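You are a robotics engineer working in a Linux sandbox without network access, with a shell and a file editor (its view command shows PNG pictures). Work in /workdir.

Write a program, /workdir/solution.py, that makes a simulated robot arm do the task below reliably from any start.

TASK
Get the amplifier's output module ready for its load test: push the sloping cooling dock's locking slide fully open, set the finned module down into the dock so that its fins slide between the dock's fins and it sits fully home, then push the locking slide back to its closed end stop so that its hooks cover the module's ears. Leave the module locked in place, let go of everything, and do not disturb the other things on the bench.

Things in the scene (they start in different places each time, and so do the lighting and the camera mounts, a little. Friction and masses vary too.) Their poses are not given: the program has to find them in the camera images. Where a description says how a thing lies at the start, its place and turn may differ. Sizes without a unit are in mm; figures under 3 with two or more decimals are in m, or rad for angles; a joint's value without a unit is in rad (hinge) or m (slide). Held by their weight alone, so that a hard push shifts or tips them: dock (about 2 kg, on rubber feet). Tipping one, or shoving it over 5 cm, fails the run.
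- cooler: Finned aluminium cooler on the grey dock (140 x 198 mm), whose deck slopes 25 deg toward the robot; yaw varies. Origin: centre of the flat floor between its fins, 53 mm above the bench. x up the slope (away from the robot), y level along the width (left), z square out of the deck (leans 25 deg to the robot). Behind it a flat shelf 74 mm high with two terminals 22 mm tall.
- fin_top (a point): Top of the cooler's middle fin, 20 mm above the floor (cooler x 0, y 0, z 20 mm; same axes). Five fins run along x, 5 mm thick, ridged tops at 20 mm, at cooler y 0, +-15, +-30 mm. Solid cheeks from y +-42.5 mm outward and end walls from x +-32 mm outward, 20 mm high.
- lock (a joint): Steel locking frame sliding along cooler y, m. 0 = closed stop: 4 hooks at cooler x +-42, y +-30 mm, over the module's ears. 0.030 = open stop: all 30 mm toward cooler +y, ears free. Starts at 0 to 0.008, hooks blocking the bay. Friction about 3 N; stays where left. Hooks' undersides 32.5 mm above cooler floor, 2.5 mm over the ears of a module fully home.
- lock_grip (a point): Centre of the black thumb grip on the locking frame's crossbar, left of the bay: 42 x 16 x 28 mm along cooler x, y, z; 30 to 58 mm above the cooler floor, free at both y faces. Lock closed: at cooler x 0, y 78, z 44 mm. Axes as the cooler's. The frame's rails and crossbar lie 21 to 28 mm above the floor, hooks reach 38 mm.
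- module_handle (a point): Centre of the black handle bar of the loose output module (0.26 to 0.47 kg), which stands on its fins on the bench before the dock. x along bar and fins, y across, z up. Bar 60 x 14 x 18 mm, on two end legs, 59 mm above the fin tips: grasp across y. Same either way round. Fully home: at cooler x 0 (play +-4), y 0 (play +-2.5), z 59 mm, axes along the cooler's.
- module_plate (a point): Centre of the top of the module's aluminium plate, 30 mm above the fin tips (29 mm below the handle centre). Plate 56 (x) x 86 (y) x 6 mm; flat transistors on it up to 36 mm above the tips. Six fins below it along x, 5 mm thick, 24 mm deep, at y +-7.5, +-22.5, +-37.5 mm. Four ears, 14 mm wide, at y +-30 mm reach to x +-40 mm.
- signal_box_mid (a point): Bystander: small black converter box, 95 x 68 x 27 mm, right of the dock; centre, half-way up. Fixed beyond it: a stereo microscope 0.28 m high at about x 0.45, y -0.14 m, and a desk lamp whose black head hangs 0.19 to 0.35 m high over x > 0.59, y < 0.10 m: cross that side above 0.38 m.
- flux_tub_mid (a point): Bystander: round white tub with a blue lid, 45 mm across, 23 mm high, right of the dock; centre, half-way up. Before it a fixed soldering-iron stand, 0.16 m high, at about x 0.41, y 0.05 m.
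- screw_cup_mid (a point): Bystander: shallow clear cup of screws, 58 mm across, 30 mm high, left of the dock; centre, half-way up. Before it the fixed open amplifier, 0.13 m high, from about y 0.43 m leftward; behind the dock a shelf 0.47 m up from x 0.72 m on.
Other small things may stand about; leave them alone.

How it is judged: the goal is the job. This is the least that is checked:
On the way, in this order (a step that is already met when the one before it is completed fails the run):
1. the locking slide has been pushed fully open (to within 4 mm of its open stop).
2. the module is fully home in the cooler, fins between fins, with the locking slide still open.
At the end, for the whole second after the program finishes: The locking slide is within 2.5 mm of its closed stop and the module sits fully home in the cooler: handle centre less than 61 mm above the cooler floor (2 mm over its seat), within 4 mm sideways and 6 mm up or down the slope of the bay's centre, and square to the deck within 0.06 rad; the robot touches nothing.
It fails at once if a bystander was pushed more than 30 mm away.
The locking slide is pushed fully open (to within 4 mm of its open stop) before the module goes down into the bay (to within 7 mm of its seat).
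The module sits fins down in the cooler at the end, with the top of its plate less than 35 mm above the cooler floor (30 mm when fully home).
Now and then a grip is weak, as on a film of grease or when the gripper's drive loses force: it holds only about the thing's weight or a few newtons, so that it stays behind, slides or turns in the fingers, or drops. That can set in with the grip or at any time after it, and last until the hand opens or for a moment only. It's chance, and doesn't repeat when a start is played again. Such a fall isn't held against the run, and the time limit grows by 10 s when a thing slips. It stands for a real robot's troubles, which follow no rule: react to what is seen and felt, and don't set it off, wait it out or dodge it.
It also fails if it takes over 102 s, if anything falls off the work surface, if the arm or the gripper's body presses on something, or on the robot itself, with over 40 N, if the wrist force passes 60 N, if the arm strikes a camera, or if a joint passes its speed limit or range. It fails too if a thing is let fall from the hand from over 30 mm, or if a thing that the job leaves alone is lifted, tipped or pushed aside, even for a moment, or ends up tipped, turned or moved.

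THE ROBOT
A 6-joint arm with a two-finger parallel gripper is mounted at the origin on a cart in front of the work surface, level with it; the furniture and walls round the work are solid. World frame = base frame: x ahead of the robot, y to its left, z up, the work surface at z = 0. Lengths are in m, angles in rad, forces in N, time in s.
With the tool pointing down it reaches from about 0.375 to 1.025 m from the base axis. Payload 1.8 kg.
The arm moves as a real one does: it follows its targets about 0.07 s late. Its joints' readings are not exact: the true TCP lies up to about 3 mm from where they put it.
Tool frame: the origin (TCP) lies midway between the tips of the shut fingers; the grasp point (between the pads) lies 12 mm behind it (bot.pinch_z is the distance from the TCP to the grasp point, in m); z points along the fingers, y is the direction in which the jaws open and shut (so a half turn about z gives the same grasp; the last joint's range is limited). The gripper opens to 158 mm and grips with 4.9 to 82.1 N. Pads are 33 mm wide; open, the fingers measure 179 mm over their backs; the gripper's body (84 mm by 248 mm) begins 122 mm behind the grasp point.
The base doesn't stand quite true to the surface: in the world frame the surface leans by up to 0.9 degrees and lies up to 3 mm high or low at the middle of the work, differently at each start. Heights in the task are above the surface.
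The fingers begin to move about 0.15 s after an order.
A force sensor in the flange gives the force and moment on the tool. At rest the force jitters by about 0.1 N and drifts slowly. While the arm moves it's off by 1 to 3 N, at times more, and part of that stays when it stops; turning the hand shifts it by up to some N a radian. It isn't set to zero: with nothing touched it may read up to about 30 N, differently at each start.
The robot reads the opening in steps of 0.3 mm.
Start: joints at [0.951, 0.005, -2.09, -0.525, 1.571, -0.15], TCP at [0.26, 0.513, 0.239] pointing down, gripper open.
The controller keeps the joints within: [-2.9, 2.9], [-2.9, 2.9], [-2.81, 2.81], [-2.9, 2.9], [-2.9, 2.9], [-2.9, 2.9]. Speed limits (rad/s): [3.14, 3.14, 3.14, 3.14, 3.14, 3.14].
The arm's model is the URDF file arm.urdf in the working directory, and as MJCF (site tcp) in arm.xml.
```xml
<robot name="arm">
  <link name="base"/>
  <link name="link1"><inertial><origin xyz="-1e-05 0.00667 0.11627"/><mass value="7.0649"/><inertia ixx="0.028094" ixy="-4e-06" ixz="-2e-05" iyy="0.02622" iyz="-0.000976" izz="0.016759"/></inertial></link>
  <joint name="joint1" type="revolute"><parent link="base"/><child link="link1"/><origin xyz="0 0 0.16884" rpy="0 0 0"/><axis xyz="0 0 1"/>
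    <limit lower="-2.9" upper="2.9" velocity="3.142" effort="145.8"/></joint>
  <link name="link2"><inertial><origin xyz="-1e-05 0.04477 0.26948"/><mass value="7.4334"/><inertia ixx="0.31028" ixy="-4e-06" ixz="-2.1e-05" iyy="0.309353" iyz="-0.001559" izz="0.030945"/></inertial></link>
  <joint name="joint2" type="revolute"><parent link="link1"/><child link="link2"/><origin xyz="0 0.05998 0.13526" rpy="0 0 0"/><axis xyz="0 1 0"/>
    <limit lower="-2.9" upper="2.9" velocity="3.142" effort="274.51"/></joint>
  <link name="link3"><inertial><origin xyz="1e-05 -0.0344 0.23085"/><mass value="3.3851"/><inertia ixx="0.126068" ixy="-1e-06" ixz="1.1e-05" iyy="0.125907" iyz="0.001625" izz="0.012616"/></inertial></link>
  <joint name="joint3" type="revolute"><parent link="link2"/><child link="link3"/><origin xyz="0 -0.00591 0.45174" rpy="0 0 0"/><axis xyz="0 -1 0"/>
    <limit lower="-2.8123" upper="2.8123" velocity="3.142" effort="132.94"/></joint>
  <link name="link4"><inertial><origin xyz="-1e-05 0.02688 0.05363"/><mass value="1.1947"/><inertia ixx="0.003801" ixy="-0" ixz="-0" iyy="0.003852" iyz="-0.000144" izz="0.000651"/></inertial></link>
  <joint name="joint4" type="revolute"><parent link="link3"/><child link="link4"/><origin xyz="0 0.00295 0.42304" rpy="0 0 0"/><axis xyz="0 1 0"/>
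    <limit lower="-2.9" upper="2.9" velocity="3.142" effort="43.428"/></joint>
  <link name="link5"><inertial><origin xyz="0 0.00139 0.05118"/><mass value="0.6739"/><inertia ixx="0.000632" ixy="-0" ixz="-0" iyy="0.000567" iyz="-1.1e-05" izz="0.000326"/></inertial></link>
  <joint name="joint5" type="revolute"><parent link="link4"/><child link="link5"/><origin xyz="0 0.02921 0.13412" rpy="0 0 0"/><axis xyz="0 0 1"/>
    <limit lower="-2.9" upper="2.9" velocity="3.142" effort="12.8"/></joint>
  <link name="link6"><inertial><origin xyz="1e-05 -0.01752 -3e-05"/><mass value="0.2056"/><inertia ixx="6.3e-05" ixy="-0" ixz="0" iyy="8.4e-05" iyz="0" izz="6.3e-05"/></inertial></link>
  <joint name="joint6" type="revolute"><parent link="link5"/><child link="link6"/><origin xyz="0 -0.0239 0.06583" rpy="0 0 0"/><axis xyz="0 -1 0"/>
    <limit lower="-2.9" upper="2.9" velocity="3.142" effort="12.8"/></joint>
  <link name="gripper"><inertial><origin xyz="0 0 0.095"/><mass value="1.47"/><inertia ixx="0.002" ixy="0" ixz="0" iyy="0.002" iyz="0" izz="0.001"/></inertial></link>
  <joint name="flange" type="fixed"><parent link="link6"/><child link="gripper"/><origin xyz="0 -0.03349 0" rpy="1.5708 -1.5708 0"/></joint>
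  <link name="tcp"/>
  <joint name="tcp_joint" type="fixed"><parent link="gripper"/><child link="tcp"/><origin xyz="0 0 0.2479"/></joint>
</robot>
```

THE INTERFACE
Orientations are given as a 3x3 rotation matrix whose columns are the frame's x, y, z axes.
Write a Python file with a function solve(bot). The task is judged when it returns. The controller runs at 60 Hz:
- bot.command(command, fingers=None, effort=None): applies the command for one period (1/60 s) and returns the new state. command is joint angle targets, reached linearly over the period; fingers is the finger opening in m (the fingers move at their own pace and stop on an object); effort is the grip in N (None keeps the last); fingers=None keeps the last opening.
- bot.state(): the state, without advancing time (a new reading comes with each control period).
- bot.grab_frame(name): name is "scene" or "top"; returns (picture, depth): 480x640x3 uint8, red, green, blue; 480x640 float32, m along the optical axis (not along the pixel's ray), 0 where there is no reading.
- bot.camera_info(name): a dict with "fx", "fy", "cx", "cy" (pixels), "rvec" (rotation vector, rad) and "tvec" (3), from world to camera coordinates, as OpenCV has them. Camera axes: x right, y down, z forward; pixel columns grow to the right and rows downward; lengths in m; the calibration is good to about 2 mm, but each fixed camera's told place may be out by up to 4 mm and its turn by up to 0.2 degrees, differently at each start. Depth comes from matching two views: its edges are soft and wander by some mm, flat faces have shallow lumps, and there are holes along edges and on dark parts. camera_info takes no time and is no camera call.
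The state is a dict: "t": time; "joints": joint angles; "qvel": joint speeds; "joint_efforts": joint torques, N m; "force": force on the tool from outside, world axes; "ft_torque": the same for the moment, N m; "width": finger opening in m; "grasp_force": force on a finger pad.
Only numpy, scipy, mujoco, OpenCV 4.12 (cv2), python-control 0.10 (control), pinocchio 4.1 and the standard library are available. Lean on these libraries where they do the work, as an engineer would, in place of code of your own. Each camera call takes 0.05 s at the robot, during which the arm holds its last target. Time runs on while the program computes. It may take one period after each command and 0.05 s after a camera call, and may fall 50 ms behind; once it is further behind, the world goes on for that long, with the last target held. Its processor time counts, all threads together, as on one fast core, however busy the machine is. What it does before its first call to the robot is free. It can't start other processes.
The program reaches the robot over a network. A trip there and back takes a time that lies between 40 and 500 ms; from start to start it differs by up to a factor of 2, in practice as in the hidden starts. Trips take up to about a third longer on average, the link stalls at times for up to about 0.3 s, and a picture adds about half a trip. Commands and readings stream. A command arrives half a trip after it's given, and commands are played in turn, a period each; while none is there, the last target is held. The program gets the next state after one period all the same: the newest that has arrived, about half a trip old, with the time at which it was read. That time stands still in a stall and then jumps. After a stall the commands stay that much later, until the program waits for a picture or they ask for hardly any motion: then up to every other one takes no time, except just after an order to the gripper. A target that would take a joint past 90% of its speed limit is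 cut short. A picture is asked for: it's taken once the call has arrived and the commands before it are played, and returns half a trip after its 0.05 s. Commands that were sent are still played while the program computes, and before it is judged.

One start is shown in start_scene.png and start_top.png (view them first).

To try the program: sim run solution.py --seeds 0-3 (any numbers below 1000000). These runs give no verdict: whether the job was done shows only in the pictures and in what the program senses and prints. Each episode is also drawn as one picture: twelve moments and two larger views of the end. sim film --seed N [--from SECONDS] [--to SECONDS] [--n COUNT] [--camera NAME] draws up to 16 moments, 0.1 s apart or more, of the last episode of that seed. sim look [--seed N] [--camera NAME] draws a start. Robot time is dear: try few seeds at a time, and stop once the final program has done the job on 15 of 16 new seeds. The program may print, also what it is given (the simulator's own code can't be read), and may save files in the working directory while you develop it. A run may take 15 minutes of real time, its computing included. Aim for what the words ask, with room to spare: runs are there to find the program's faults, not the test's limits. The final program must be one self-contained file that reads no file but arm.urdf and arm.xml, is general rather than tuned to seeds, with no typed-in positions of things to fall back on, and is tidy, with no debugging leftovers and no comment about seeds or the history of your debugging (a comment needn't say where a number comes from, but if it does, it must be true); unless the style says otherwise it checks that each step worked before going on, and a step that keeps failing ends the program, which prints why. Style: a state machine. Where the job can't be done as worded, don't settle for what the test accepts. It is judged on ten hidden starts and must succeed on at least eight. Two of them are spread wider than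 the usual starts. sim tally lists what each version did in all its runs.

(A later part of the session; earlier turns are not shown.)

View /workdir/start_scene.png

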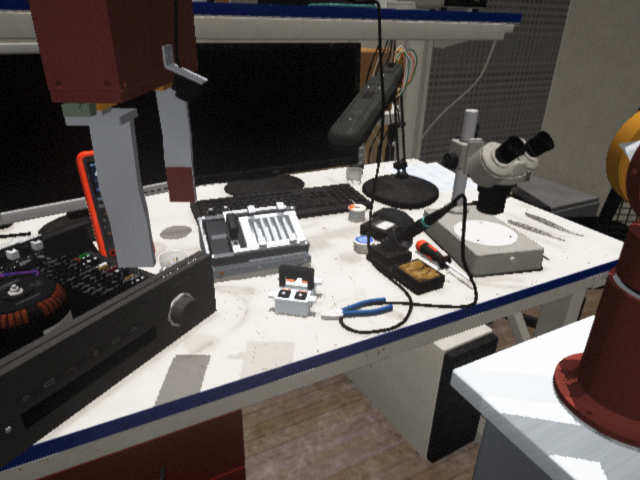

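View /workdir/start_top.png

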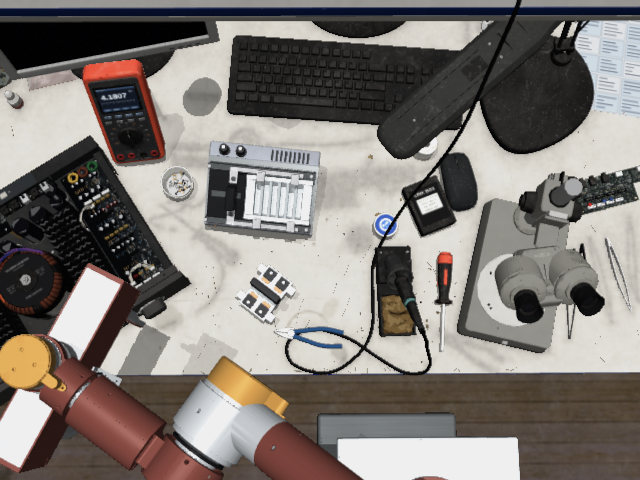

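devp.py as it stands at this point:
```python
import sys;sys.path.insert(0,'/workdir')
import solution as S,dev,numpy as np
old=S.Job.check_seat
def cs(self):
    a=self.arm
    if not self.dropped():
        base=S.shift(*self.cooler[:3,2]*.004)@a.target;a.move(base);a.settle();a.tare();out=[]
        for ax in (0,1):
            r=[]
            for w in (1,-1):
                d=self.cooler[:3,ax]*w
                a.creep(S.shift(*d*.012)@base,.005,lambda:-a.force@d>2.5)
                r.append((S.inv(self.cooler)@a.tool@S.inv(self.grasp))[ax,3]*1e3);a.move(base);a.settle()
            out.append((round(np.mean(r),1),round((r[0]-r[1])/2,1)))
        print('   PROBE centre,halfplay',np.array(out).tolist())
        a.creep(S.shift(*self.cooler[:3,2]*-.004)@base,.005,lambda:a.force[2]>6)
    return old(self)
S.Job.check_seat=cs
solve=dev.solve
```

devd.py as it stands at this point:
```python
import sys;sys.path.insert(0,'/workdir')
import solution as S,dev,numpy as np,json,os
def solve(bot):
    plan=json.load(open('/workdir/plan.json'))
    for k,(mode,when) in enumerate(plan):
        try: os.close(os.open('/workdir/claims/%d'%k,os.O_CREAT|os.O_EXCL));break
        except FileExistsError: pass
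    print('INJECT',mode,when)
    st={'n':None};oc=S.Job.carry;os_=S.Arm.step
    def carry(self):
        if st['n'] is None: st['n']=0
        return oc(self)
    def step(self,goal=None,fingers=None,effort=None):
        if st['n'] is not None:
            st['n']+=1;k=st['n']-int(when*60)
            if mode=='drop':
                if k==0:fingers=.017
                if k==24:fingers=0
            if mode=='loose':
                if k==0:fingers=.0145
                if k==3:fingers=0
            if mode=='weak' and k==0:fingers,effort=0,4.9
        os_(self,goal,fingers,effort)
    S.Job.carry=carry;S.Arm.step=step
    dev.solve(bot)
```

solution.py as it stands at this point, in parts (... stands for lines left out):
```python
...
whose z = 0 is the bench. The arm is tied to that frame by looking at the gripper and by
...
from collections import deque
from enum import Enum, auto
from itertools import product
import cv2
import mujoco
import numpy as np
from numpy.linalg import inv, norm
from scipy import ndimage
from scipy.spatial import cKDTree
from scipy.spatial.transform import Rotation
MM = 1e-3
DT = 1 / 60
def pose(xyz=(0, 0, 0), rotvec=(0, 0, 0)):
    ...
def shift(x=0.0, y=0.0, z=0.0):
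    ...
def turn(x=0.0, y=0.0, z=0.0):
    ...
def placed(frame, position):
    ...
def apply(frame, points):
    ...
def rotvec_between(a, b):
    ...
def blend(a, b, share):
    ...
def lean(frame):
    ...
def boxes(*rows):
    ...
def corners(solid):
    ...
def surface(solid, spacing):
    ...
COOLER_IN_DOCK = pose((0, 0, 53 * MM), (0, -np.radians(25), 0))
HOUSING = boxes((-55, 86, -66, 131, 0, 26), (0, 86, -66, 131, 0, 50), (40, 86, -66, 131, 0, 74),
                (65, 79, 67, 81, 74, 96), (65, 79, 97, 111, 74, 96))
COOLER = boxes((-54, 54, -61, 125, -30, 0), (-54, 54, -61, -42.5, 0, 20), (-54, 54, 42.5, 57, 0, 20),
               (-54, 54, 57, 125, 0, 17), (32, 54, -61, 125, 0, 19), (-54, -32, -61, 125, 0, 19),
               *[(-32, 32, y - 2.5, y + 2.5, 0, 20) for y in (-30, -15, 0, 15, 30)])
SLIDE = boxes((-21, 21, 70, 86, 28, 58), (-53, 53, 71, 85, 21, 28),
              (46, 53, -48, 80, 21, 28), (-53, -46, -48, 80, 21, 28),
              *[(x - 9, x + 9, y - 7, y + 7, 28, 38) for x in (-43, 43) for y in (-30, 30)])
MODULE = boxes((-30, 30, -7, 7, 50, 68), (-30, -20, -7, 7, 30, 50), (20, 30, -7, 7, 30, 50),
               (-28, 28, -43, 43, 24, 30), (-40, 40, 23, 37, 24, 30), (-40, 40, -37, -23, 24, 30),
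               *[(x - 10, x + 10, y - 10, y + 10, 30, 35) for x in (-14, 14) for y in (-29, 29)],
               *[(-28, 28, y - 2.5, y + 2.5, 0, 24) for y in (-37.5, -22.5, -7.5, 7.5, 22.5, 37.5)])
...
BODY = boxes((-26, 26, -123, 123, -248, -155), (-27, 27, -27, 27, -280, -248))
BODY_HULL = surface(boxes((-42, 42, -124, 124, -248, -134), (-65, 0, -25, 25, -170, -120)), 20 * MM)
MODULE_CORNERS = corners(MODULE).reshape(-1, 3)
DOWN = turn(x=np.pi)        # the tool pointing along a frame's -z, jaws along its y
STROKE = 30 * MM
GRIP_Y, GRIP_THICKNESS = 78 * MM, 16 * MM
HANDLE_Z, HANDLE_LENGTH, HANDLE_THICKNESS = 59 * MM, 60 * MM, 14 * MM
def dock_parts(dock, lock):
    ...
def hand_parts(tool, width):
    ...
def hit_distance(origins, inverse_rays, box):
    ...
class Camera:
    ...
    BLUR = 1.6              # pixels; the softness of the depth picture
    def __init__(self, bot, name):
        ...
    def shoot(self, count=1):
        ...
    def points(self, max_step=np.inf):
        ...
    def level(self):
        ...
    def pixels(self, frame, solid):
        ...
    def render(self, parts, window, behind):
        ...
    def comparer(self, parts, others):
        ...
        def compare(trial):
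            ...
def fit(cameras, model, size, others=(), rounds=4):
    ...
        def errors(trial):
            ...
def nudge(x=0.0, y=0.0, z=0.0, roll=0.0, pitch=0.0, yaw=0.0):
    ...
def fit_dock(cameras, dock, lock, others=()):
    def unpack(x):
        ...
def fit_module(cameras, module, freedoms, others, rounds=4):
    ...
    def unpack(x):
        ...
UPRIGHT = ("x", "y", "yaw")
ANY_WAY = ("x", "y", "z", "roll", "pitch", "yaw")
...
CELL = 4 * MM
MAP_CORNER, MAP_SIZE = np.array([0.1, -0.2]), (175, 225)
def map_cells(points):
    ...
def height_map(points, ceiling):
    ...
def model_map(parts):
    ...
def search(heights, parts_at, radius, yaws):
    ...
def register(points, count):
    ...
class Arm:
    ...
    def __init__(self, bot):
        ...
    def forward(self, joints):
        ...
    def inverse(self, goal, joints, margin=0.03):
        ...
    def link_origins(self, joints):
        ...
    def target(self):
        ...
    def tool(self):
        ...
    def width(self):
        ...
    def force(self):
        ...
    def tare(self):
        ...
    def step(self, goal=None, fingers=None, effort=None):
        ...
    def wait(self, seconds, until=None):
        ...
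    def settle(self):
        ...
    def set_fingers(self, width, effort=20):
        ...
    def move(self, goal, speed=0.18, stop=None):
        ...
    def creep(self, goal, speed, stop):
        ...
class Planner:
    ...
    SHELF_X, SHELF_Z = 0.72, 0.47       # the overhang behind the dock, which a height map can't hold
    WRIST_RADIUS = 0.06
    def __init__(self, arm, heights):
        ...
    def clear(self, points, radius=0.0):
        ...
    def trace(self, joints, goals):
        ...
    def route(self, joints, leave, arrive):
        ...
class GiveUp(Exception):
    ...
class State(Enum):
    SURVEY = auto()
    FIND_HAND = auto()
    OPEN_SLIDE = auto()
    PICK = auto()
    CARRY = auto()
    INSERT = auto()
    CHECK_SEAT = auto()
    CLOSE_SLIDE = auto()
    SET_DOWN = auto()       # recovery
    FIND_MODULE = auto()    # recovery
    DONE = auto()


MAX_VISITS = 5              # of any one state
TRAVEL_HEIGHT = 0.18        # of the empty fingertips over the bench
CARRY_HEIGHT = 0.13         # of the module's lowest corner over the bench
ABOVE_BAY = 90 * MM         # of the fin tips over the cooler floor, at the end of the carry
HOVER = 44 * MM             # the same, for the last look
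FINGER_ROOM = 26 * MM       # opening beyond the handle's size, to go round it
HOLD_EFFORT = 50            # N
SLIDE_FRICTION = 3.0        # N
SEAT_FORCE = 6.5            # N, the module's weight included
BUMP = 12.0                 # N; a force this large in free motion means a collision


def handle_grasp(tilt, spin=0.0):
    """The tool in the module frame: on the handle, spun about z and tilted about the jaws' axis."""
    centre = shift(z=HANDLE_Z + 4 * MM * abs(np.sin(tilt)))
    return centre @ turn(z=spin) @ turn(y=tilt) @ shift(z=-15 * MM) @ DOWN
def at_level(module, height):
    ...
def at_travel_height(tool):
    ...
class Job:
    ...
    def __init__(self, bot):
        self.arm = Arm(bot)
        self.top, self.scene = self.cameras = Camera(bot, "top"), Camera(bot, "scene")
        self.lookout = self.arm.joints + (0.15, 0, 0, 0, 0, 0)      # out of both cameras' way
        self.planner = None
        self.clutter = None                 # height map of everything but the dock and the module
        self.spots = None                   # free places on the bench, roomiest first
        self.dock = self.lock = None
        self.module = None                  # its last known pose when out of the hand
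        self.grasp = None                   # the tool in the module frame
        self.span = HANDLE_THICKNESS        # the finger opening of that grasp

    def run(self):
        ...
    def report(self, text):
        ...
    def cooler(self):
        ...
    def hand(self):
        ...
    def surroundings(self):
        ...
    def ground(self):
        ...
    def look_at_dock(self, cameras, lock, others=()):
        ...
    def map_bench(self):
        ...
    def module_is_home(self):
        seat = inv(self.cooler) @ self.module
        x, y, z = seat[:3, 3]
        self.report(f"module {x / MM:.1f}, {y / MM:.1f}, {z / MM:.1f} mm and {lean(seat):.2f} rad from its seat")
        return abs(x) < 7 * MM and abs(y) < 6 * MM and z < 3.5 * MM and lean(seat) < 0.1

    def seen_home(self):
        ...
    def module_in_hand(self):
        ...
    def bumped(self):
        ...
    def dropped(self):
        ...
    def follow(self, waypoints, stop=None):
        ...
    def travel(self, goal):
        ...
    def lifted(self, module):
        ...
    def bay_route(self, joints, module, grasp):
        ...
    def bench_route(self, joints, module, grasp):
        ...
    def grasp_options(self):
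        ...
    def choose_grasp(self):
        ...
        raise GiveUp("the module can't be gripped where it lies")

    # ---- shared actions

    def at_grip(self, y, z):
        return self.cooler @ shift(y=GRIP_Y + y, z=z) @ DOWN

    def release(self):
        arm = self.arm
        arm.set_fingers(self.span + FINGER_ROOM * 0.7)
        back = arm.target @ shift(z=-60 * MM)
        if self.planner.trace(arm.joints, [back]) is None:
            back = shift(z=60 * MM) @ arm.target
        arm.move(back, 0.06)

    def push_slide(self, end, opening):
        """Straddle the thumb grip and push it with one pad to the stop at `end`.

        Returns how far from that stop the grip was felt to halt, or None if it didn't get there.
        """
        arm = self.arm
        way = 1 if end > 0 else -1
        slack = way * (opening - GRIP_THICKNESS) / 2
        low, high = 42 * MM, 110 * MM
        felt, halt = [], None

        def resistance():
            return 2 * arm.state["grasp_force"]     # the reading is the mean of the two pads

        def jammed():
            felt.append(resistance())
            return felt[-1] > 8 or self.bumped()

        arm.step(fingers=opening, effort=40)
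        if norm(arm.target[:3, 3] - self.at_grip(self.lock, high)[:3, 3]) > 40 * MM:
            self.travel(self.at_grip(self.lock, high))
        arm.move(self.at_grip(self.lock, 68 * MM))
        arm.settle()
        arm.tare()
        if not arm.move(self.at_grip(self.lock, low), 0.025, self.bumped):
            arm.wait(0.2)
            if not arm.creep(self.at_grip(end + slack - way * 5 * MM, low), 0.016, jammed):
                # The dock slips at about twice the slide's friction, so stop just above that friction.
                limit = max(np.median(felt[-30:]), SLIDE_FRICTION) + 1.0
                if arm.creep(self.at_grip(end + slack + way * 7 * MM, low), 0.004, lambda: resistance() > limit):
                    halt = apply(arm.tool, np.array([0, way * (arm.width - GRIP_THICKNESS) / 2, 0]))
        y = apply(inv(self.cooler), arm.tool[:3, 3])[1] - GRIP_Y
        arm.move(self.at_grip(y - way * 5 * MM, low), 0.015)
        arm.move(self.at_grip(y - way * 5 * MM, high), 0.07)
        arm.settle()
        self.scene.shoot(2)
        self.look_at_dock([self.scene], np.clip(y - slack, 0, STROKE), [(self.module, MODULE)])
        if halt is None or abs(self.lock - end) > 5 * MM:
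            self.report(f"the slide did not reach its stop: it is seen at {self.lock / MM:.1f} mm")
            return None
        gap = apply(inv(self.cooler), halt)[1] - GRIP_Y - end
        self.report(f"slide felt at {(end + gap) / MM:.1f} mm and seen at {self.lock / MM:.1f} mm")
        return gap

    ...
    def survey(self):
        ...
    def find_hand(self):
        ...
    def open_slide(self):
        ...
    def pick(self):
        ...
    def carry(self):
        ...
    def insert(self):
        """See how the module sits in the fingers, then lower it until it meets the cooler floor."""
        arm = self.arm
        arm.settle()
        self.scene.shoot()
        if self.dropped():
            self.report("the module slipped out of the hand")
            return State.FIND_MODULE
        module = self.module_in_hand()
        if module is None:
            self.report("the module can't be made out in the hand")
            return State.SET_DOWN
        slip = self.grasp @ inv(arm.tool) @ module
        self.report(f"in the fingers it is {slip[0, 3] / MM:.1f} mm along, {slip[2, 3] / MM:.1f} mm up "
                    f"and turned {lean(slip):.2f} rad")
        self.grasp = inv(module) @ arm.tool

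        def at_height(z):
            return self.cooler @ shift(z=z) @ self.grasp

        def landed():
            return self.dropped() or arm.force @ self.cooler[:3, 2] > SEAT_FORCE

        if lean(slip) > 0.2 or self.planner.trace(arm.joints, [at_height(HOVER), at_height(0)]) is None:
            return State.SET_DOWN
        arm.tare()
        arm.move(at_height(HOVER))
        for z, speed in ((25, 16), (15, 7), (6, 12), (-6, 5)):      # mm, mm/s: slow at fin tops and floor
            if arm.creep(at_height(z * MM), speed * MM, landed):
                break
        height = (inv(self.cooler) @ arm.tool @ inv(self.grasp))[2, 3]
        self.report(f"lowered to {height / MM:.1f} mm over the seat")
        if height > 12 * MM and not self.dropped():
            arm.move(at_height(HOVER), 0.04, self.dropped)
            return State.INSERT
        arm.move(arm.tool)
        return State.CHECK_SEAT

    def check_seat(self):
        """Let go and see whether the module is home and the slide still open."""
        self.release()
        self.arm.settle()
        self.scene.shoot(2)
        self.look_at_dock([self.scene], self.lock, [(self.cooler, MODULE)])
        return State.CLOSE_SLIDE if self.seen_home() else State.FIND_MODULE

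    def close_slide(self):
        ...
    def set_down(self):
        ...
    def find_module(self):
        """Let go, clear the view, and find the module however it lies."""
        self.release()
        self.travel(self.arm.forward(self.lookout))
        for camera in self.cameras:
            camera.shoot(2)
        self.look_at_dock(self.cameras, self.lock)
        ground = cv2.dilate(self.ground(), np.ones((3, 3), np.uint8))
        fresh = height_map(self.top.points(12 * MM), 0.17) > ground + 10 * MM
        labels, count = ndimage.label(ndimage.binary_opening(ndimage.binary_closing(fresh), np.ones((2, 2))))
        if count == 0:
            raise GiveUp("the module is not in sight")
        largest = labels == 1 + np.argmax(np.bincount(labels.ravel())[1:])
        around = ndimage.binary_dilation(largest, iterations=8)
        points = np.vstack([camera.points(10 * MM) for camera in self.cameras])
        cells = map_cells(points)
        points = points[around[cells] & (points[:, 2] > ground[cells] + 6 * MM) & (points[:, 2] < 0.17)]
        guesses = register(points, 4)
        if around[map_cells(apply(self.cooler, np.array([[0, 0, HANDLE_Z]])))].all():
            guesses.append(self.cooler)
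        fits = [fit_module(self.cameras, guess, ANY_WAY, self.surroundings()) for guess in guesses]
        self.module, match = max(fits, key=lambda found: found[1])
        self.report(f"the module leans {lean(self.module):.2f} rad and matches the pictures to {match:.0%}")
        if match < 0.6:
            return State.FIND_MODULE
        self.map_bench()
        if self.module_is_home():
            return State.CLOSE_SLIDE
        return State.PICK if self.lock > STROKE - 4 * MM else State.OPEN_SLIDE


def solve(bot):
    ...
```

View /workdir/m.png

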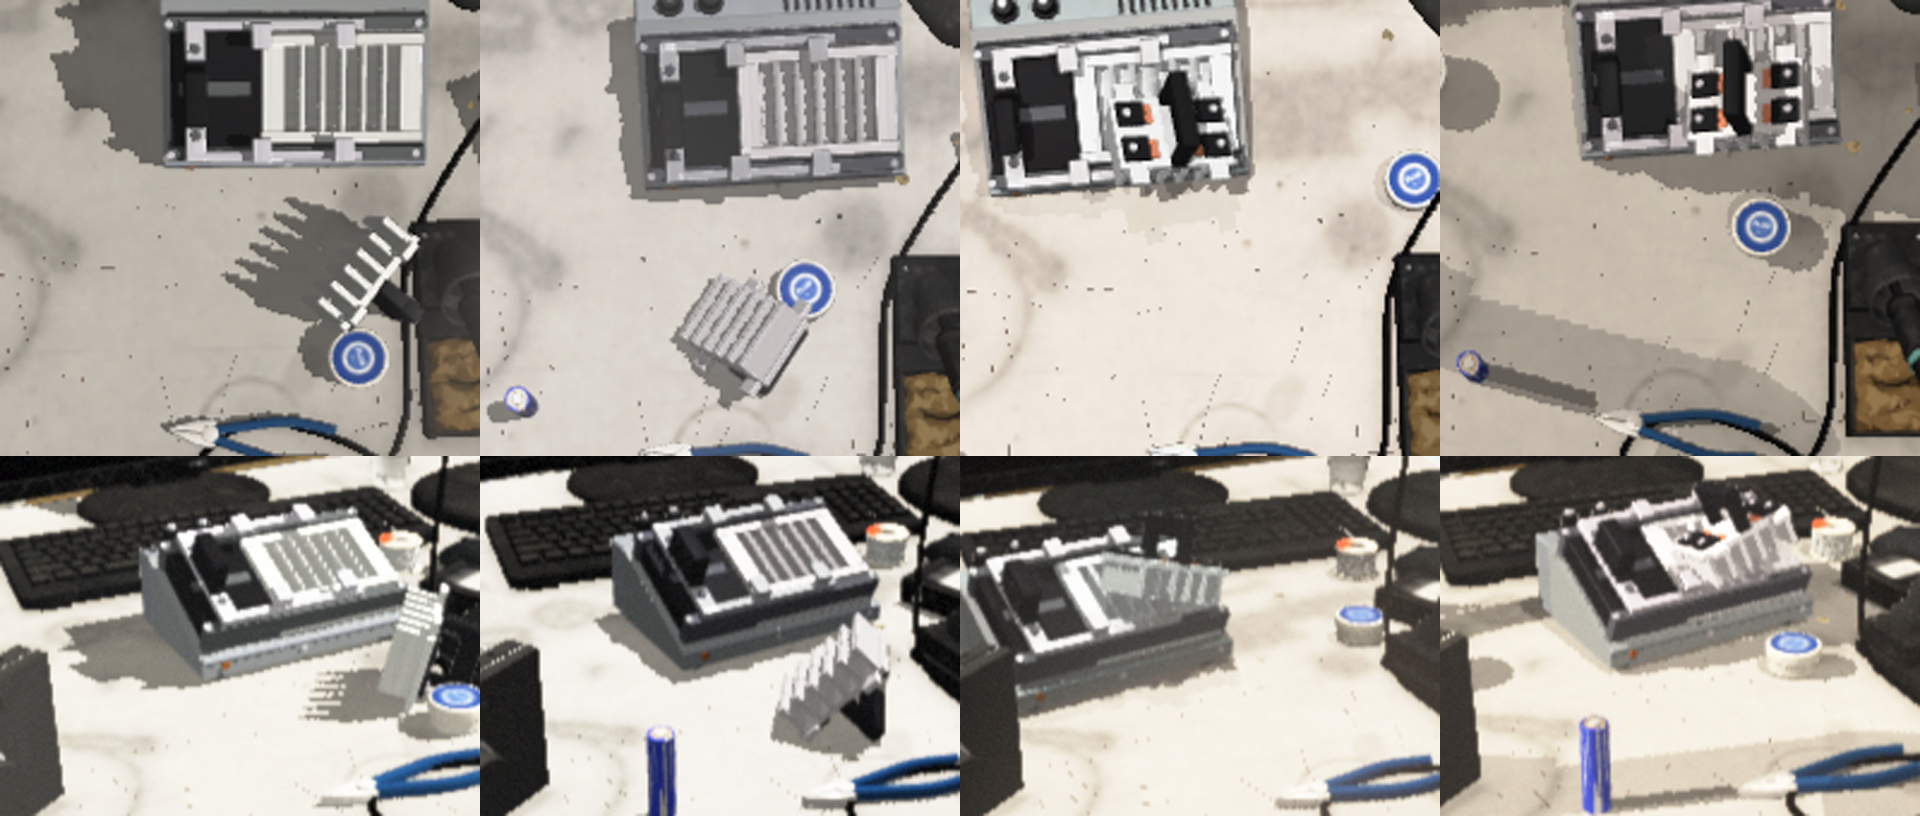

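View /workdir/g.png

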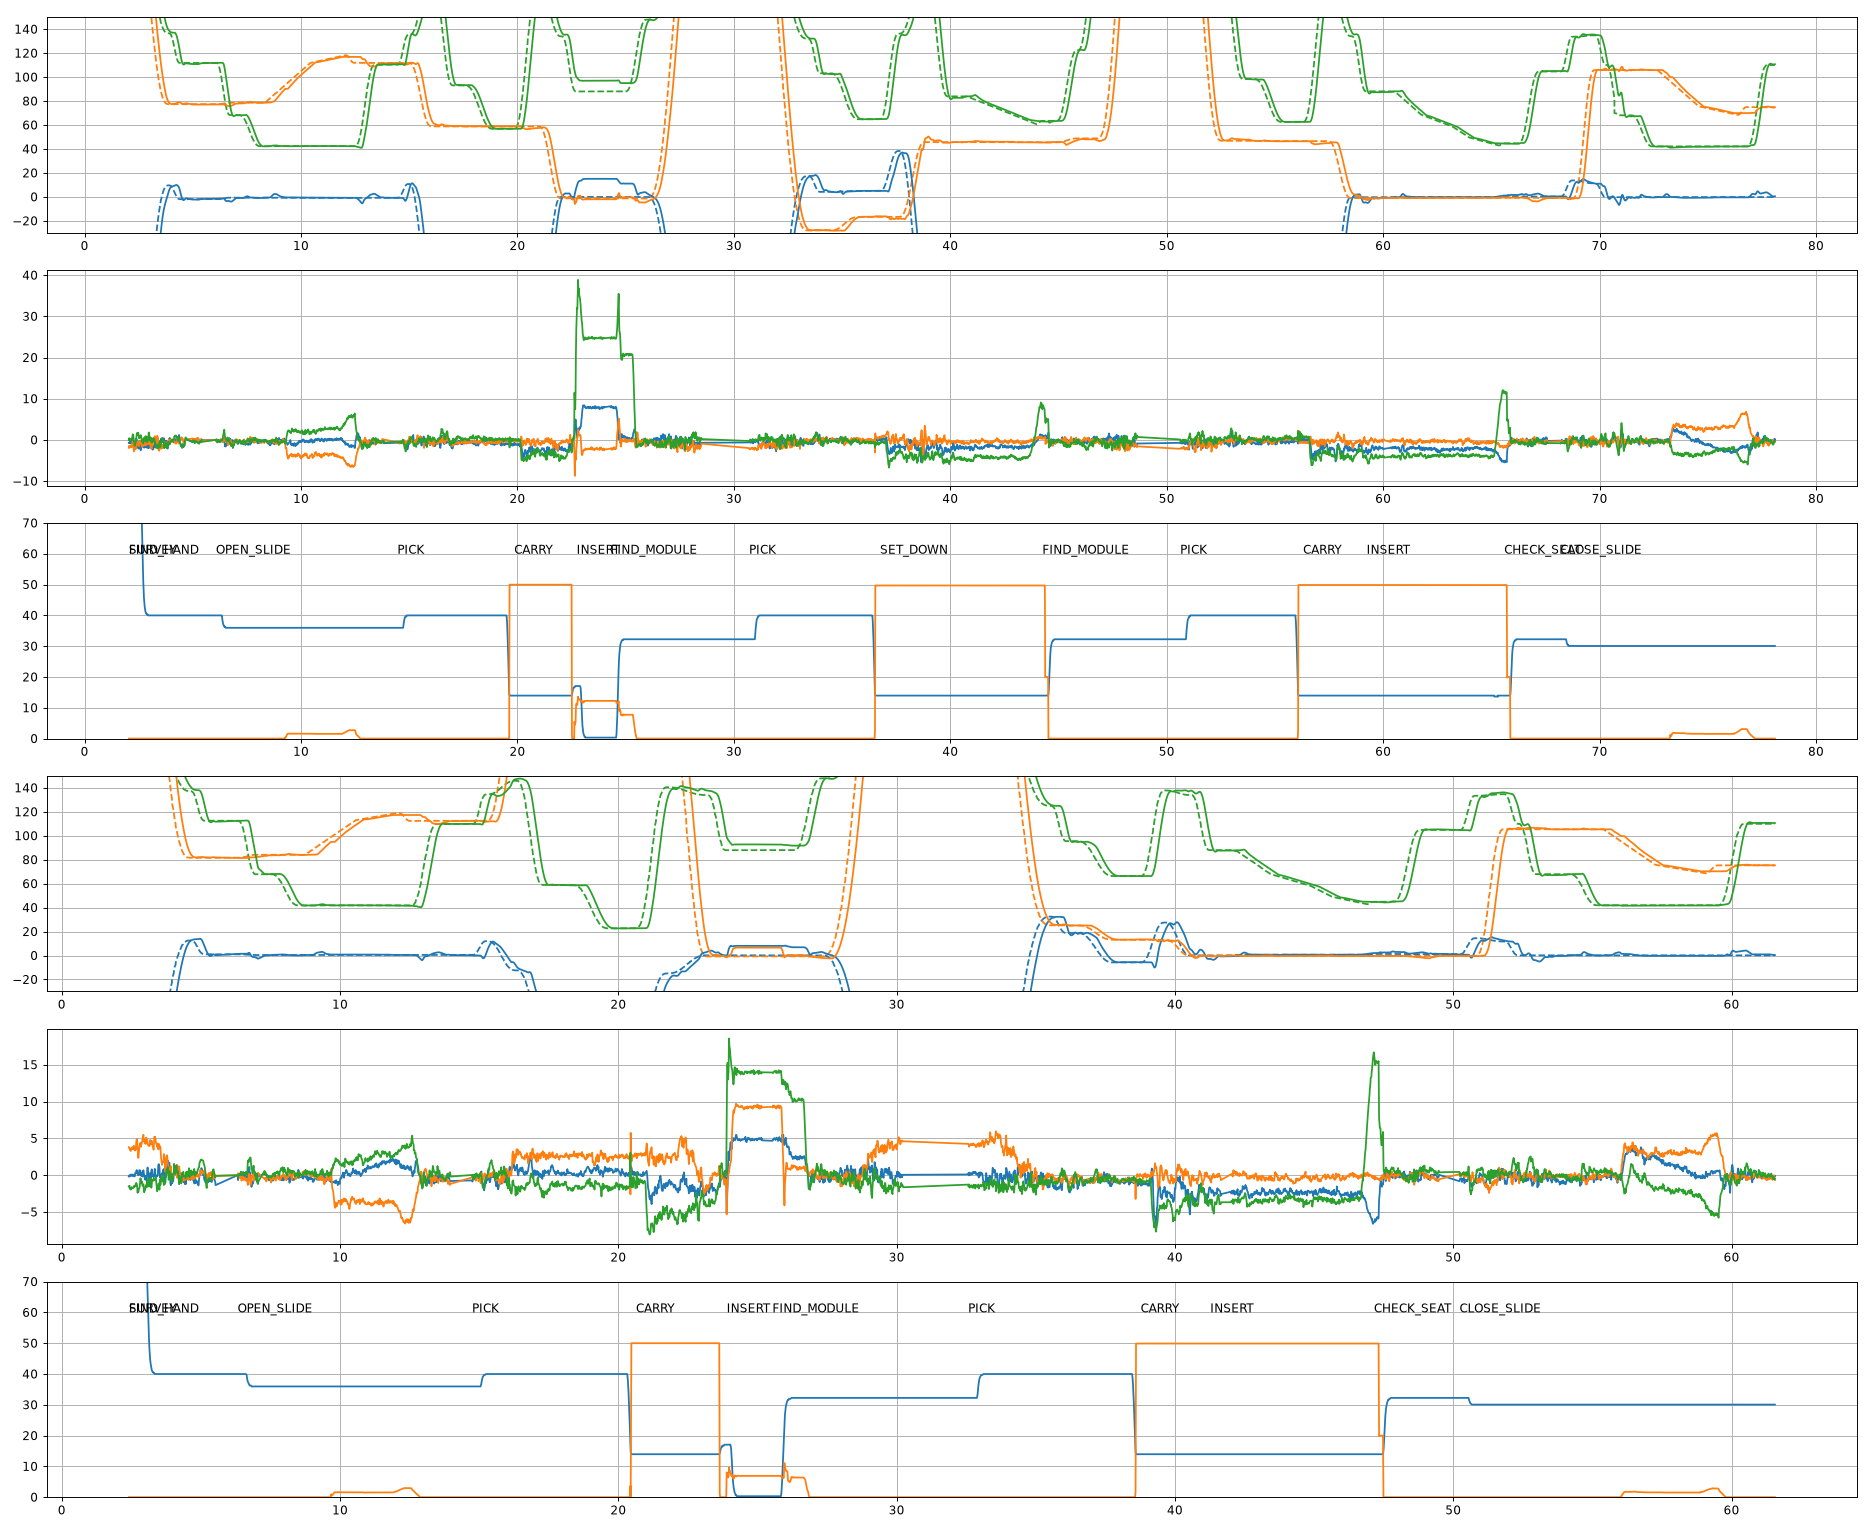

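```bash
cd /workdir; python - <<'E'
s=open('solution.py').read()
def R(a,b):
    global s
    assert s.count(a)==1,a
    s=s.replace(a,b)
R("ABOVE_BAY = 90 * MM","ABOVE_BAY = 85 * MM")
R("HOVER = 44 * MM","HOVER = 58 * MM")
R("((25, 16), (15, 7), (6, 12), (-6, 5))","((42, 22), (25, 16), (15, 7), (6, 12), (-6, 5))")
R("""        arm.set_fingers(self.span + FINGER_ROOM * 0.7)
""","""        if not self.dropped():
            arm.set_fingers(self.span + FINGER_ROOM * 0.7)
""")
R("""    def release(self):
""","""    def release(self):
        \"\"\"Open the fingers, unless they have shut on nothing, and draw them back.\"\"\"
""")
R("[:3, 3]) > 40 * MM:","[:3, 3]) > 0.13:")
R("abs(x) < 7 * MM and abs(y) < 6 * MM and z < 3.5 * MM and lean(seat) < 0.1","abs(x) < 9 * MM and abs(y) < 7 * MM and z < 3.5 * MM and lean(seat) < 0.1")
R("""        if match < 0.6:
            return State.FIND_MODULE""","""        if match < 0.7:
            return State.FIND_MODULE""")
R("""BUMP = 12.0 ""","""AIMS = np.array([(0, 0), (3, 0), (-3, 0), (0, 2), (0, -2)]) * MM    # tried in turn if the fins catch
BUMP = 12.0 """)
R("""        self.span = HANDLE_THICKNESS        # the finger opening of that grasp
""","""        self.span = HANDLE_THICKNESS        # the finger opening of that grasp
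        self.catches = 0                    # how often the fins have caught on the way down
""")
R("""            return self.cooler @ shift(z=z) @ self.grasp

        def landed""","""            return self.cooler @ shift(*AIMS[self.catches % len(AIMS)], z) @ self.grasp

        def landed""")
R("""            arm.move(at_height(HOVER), 0.04, self.dropped)
""","""            arm.move(at_height(HOVER), 0.04, self.dropped)
            self.catches += 1
""")
R("MAX_VISITS = 5  ","MAX_VISITS = 6  ")
R('''"""Let go and see whether the module is home and the slide still open."""''','''"""Let go and see whether the module is home."""''')
open('solution.py','w').write(s)
E
cat > devt.py <<'E'
import sys;sys.path.insert(0,'/workdir')
import solution as S,dev,numpy as np,json,os,itertools
def solve(bot):
    plan=json.load(open('/workdir/plan.json'))
    for k,(mode,val) in enumerate(plan):
        try: os.close(os.open('/workdir/claims/%d'%k,os.O_CREAT|os.O_EXCL));break
        except FileExistsError: pass
    print('INJECT',mode,val)
    J=S.Job
    if mode in('side','end'):
        og,ob,of=J.grasp_options,J.bench_route,J.find_module
        spin,span=(np.pi/2,.06) if mode=='side' else (0,.014)
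        def go(self):
            for t,m in itertools.product((.6,-.6),(self.module,self.module@S.turn(z=np.pi))):yield m,S.handle_grasp(t,spin),span,S.State.SET_DOWN
        def br(self,joints,module,grasp):
            sl=np.cross(-grasp[:3,2],(0,0,1));sl/=np.linalg.norm(sl)
            st=[S.turn(z=y)@S.turn(*sl*(1.3 if mode=='side' else 1.1)) for y in np.radians(np.arange(0,360,20))]
            st.sort(key=lambda s:-s[:2,2]@val)
            for s,spot in itertools.product(st,self.spots):
                w,_=self.planner.route(joints,self.lifted(module)@grasp,[S.at_level(S.shift(*spot)@s@S.shift(z=-.03),z)@grasp for z in(.13,.02,0)])
                if w:return w
        def fm(self):
            J.grasp_options,J.bench_route=og,ob;return of(self)
        J.grasp_options,J.bench_route,J.find_module=go,br,fm
    if mode=='bias':
        om=J.module_in_hand
        def mi(self):
            m=om(self);return m@S.shift(val[0]*1e-3,val[1]*1e-3)
        J.module_in_hand=mi
    dev.solve(bot)
E
rm -rf claims; mkdir claims; echo '[["side",[-1,0]],["end",[-1,0]],["side",[0,1]],["bias",[5.5,0]],["bias",[-5.5,0]]]' > plan.json; sim run devt.py --seeds 30-34 | grep -v -E "slide felt|gripper seen|SURVEY|FIND_HAND|OPEN_SL|dock matches"
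```

```text
seed 30: ran (72.51 s, 4.47 s of it while the program computed)
  peaks (forces smoothed over 0.04 s; joint_speed as a share of its limit): {'wrist_N': 11.27, 'joint_speed': 0.63}
  printed:
    INJECT end [-1, 0]
     15.1 s  PICK
     23.2 s  SET_DOWN
     31.8 s  FIND_MODULE
     36.1 s  the module leans 1.09 rad and matches the pictures to 87%
     36.1 s  module -147.7, 125.9, 36.5 mm and 0.65 rad from its seat
     36.1 s  PICK
     45.8 s  CARRY
     51.4 s  INSERT
     51.8 s  in the fingers it is 2.3 mm along, 3.9 mm up and turned 0.00 rad
     57.9 s  lowered to 2.4 mm over the seat
     58.1 s  CHECK_SEAT
     60.1 s  module -4.0, -2.6, 1.1 mm and 0.04 rad from its seat
     60.1 s  CLOSE_SLIDE
     70.3 s  module -5.1, -3.5, 1.1 mm and 0.01 rad from its seat
     70.3 s  done: the module is home and locked
    saved d_21750
seed 31: ran (36.53 s, 3.36 s of it while the program computed)
  peaks (forces smoothed over 0.04 s; joint_speed as a share of its limit): {'wrist_N': 8.36, 'joint_speed': 0.43}
  printed:
    INJECT side [-1, 0]
     14.5 s  PICK
     22.8 s  SET_DOWN
     33.4 s  FIND_MODULE
     35.0 s  giving up: there is no clear route for the gripper
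    saved d_21245
seed 32: stopped at 58.39 s: the program stopped with an error, or used up its computing time (58.39 s, 7.27 s of it while the program computed)
  peaks (forces smoothed over 0.04 s; joint_speed as a share of its limit): {'wrist_N': 13.26, 'joint_speed': 0.62}
  printed:
    Traceback (most recent call last):
      File "/workdir/devt.py", line 30, in solve
        dev.solve(bot)
        ~~~~~~~~~^^^^^
      File "/workdir/dev.py", line 13, in solve
        bot.save('d')
        ~~~~~~~~^^^^^
      File "/workdir/rec.py", line 12, in save
        pickle.dump(dict(log=s.log,frames=s.frames,info=s.info,extra=s.extra),open('data/%s.pkl'%key,'wb'))
        ~~~~~~~~~~~^^^^^^^^^^^^^^^^^^^^^^^^^^^^^^^^^^^^^^^^^^^^^^^^^^^^^^^^^^^^^^^^^^^^^^^^^^^^^^^^^^^^^^^^
    OSError: [Errno 27] File too large
    INJECT side [0, 1]
     13.7 s  PICK
     19.9 s  SET_DOWN
     28.6 s  FIND_MODULE
     34.8 s  the module leans 1.48 rad and matches the pictures to 65%
     34.8 s  FIND_MODULE
     39.0 s  the module leans 0.47 rad and matches the pictures to 19%
     39.0 s  FIND_MODULE
     43.9 s  the module leans 0.22 rad and matches the pictures to 49%
     43.9 s  FIND_MODULE
     48.3 s  the module leans 1.45 rad and matches the pictures to 65%
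     48.3 s  FIND_MODULE
     53.0 s  the module leans 0.48 rad and matches the pictures to 23%
     53.0 s  FIND_MODULE
     57.2 s  the module leans 2.43 rad and matches the pictures to 23%
     57.2 s  giving up: FIND_MODULE was tried 6 times
    saved d_21953
seed 33: ran (44.2 s, 3.31 s of it while the program computed)
  peaks (forces smoothed over 0.04 s; joint_speed as a share of its limit): {'wrist_N': 16.54, 'joint_speed': 0.43}
  printed:
    INJECT bias [5.5, 0]
     15.5 s  PICK
     21.8 s  CARRY
     24.7 s  INSERT
     25.5 s  in the fingers it is 4.4 mm along, 1.5 mm up and turned 0.00 rad
     29.9 s  lowered to 10.7 mm over the seat
     30.2 s  CHECK_SEAT
     32.2 s  module -3.8, 0.2, 0.9 mm and 0.04 rad from its seat
     32.2 s  CLOSE_SLIDE
     41.6 s  module -4.1, -1.7, 0.6 mm and 0.02 rad from its seat
     41.6 s  done: the module is home and locked
    saved d_23969
seed 34: ran (47.55 s, 1.9 s of it while the program computed)
  peaks (forces smoothed over 0.04 s; joint_speed as a share of its limit): {'wrist_N': 19.95, 'joint_speed': 0.37}
  printed:
    INJECT bias [-5.5, 0]
     13.7 s  PICK
     20.1 s  CARRY
     23.1 s  INSERT
     24.1 s  in the fingers it is -5.2 mm along, 0.9 mm up and turned 0.00 rad
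     25.8 s  lowered to 39.0 mm over the seat
     26.4 s  INSERT
     27.0 s  in the fingers it is -0.4 mm along, -0.9 mm up and turned 0.00 rad
     28.8 s  lowered to 38.5 mm over the seat
     29.4 s  INSERT
     29.9 s  in the fingers it is -0.3 mm along, 0.2 mm up and turned 0.00 rad
     34.6 s  lowered to 9.5 mm over the seat
     34.9 s  CHECK_SEAT
     36.9 s  module -3.5, -0.6, 0.7 mm and 0.02 rad from its seat
     36.9 s  CLOSE_SLIDE
     45.5 s  module -5.2, -1.0, 1.2 mm and 0.03 rad from its seat
     45.5 s  done: the module is home and locked
    saved d_22774
seed 30 drawn, picture: /workdir/pics/film_32_30.png
seed 31 drawn, picture: /workdir/pics/film_32_31.png
seed 32 drawn, picture: /workdir/pics/film_32_32.png
seed 33 drawn, picture: /workdir/pics/film_32_33.png
seed 34 drawn, picture: /workdir/pics/film_32_34.png
5 run
```

View /workdir/pics/film_32_31.png

View /workdir/pics/film_32_32.png

```bash
cd /workdir; ls -la data/d_21953.pkl; rm data/d_21953.pkl; cat > off3.py <<'E'
exec(open('off.py').read().split('rng=')[0])
d=pickle.load(open('data/d_21245.pkl','rb'));j=S.Job(B(d));j.survey();j.arm.work=d['extra']['ev'][-1][3]['work']
j.arm.joints=d['log'][-1][0];a=j.arm;print(a.joints,a.target.round(2))
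up=S.at_travel_height(a.target);g=a.forward(j.lookout);P=j.planner
print(P.trace(a.joints,[up]),P.clear(S.apply(g,S.BODY_HULL)))
for via in ([],[S.placed(up,g[:3,3])],[S.placed(g,up[:3,3])]):
  q=a.joints
  for goal in [up,*via,g]:
    st=a.forward(q)
    for s in np.linspace(0,1,6)[1:]:
        t=S.blend(st,goal,s);q2=a.inverse(t,q,margin=-9)
        if q2 is None:print('noik');break
        q=q2;print(q.round(2),P.clear(S.apply(t,S.BODY_HULL)),P.clear(a.link_origins(q)[3:6],.06))
  print()
E
python off3.py
```

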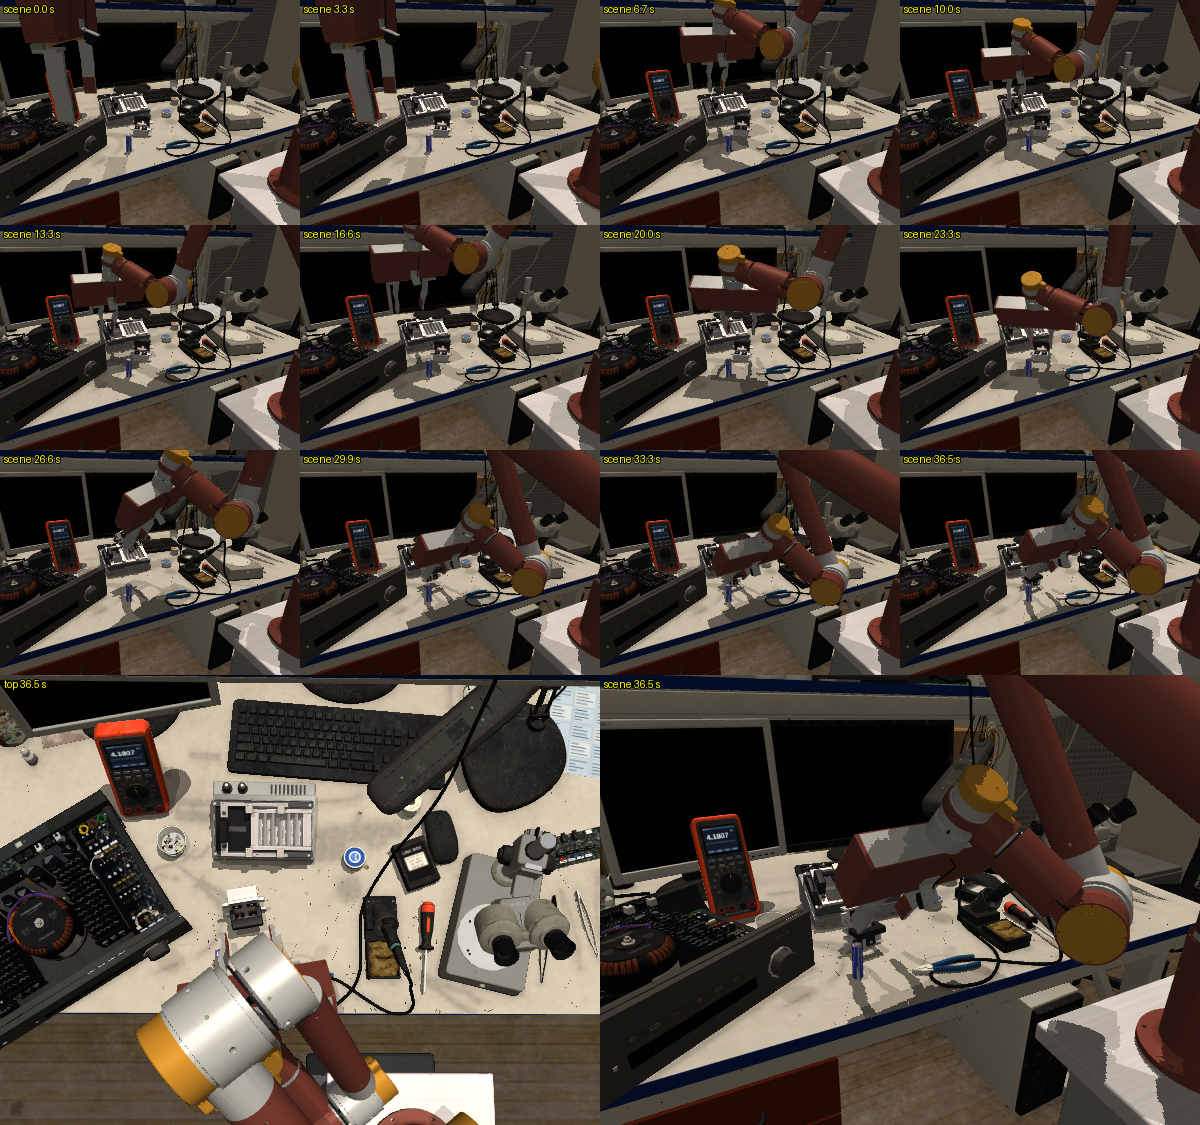

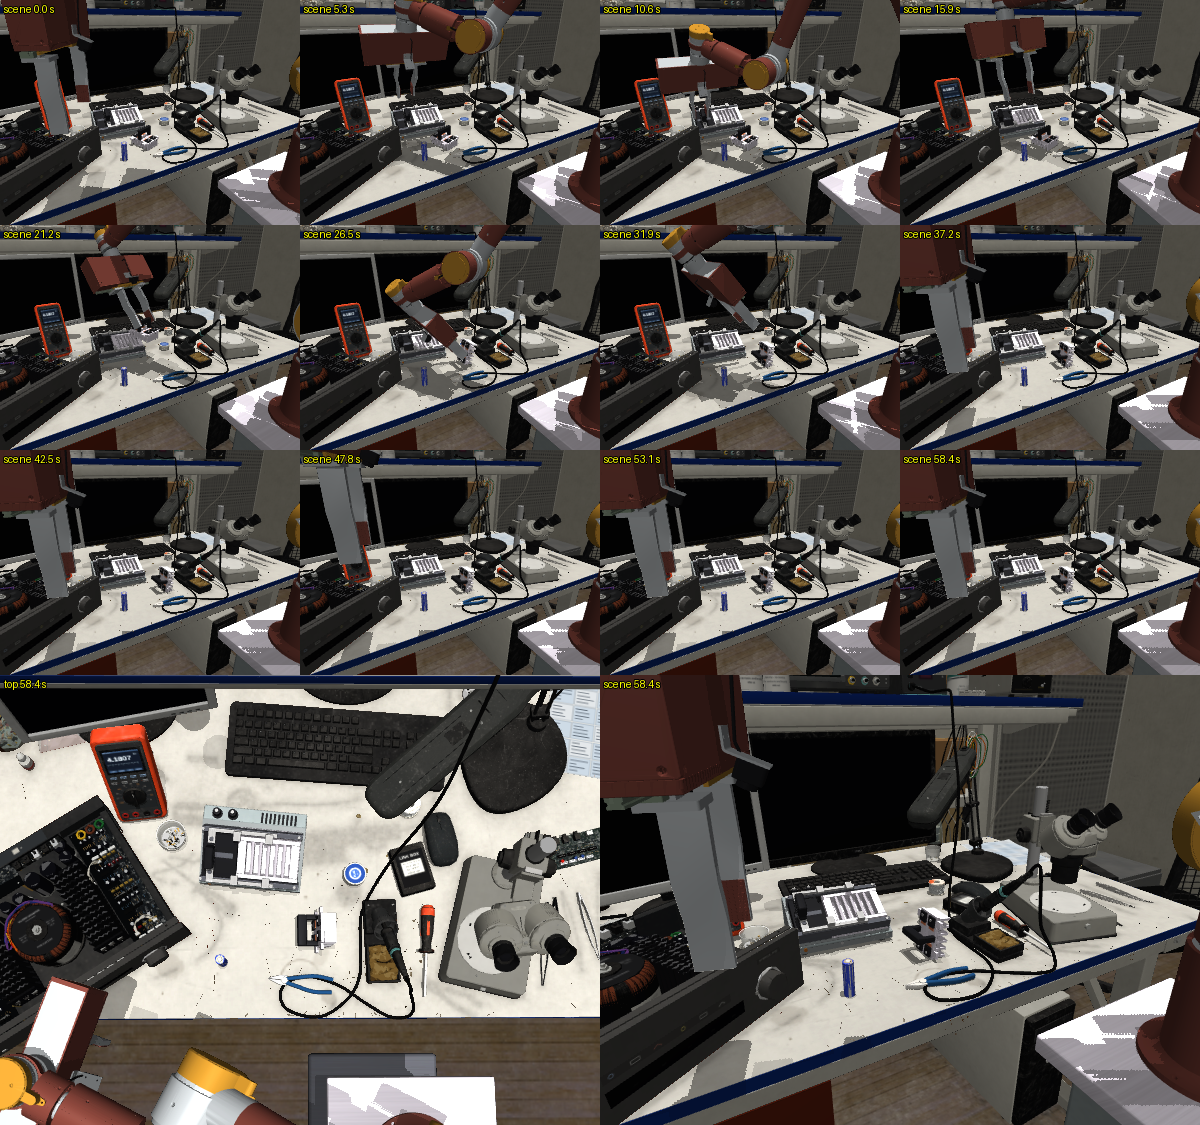

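```text
-rw-r--r-- 1 agent agent 67108864 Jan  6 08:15 data/d_21953.pkl
  3.6 s  the dock matches the pictures to 87%, the module to 88%
[ 0.67879084  0.95455184 -2.67893602 -2.72129404  1.24775883  0.39523431] [[ 0.75  0.17  0.64  0.4 ]
 [ 0.13 -0.98  0.11  0.31]
 [ 0.65 -0.   -0.76  0.09]
 [ 0.    0.    0.    1.  ]]
None True
[ 0.68  0.87 -2.7  -2.66  1.25  0.4 ] True True
[ 0.68  0.78 -2.72 -2.59  1.25  0.4 ] True True
[ 0.68  0.68 -2.74 -2.5   1.25  0.4 ] True True
[ 0.68  0.57 -2.75 -2.41  1.25  0.4 ] True True
[ 0.68  0.46 -2.76 -2.31  1.25  0.4 ] True True
[ 0.77  0.14 -2.72 -1.83  1.31  0.3 ] True True
[ 0.86 -0.05 -2.62 -1.4   1.38  0.2 ] True True
[ 0.94 -0.11 -2.47 -1.06  1.45  0.09] True True
[ 1.02 -0.08 -2.29 -0.78  1.51 -0.03] True True
[ 1.1   0.01 -2.09 -0.52  1.57 -0.15] True True

[ 0.68  0.87 -2.7  -2.66  1.25  0.4 ] True True
[ 0.68  0.78 -2.72 -2.59  1.25  0.4 ] True True
[ 0.68  0.68 -2.74 -2.5   1.25  0.4 ] True True
[ 0.68  0.57 -2.75 -2.41  1.25  0.4 ] True True
[ 0.68  0.46 -2.76 -2.31  1.25  0.4 ] True True
[ 0.87  0.34 -2.74 -2.1   1.13  0.56] True True
[ 1.05  0.23 -2.68 -1.86  1.04  0.73] True True
[ 1.2   0.16 -2.6  -1.62  0.97  0.89] True True
[ 1.33  0.12 -2.5  -1.4   0.92  1.04] True True
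[ 1.44  0.13 -2.38 -1.2   0.89  1.17] True True
[ 1.36  0.07 -2.39 -1.19  1.06  0.88] True True
[ 1.28  0.01 -2.36 -1.09  1.23  0.6 ] True True
[ 1.2  -0.03 -2.3  -0.93  1.38  0.34] True True
[ 1.14 -0.03 -2.21 -0.73  1.5   0.09] True True
[ 1.1   0.01 -2.09 -0.52  1.57 -0.15] True True

[ 0.68  0.87 -2.7  -2.66  1.25  0.4 ] True True
[ 0.68  0.78 -2.72 -2.59  1.25  0.4 ] True True
[ 0.68  0.68 -2.74 -2.5   1.25  0.4 ] True True
[ 0.68  0.57 -2.75 -2.41  1.25  0.4 ] True True
[ 0.68  0.46 -2.76 -2.31  1.25  0.4 ] True True
[ 0.58  0.23 -2.75 -1.97  1.41  0.13] True True
[ 0.52  0.03 -2.69 -1.58  1.52 -0.12] True True
[ 0.48 -0.08 -2.59 -1.23  1.58 -0.35] True True
[ 0.48 -0.1  -2.46 -0.93  1.59 -0.57] True True
[ 0.49 -0.06 -2.32 -0.68  1.56 -0.76] True True
[ 0.62 -0.09 -2.31 -0.64  1.57 -0.63] True True
[ 0.75 -0.09 -2.28 -0.61  1.57 -0.51] True True
[ 0.87 -0.07 -2.23 -0.58  1.57 -0.38] True True
[ 0.99 -0.04 -2.17 -0.55  1.57 -0.26] True True
[ 1.1   0.01 -2.09 -0.52  1.57 -0.15] True True
```

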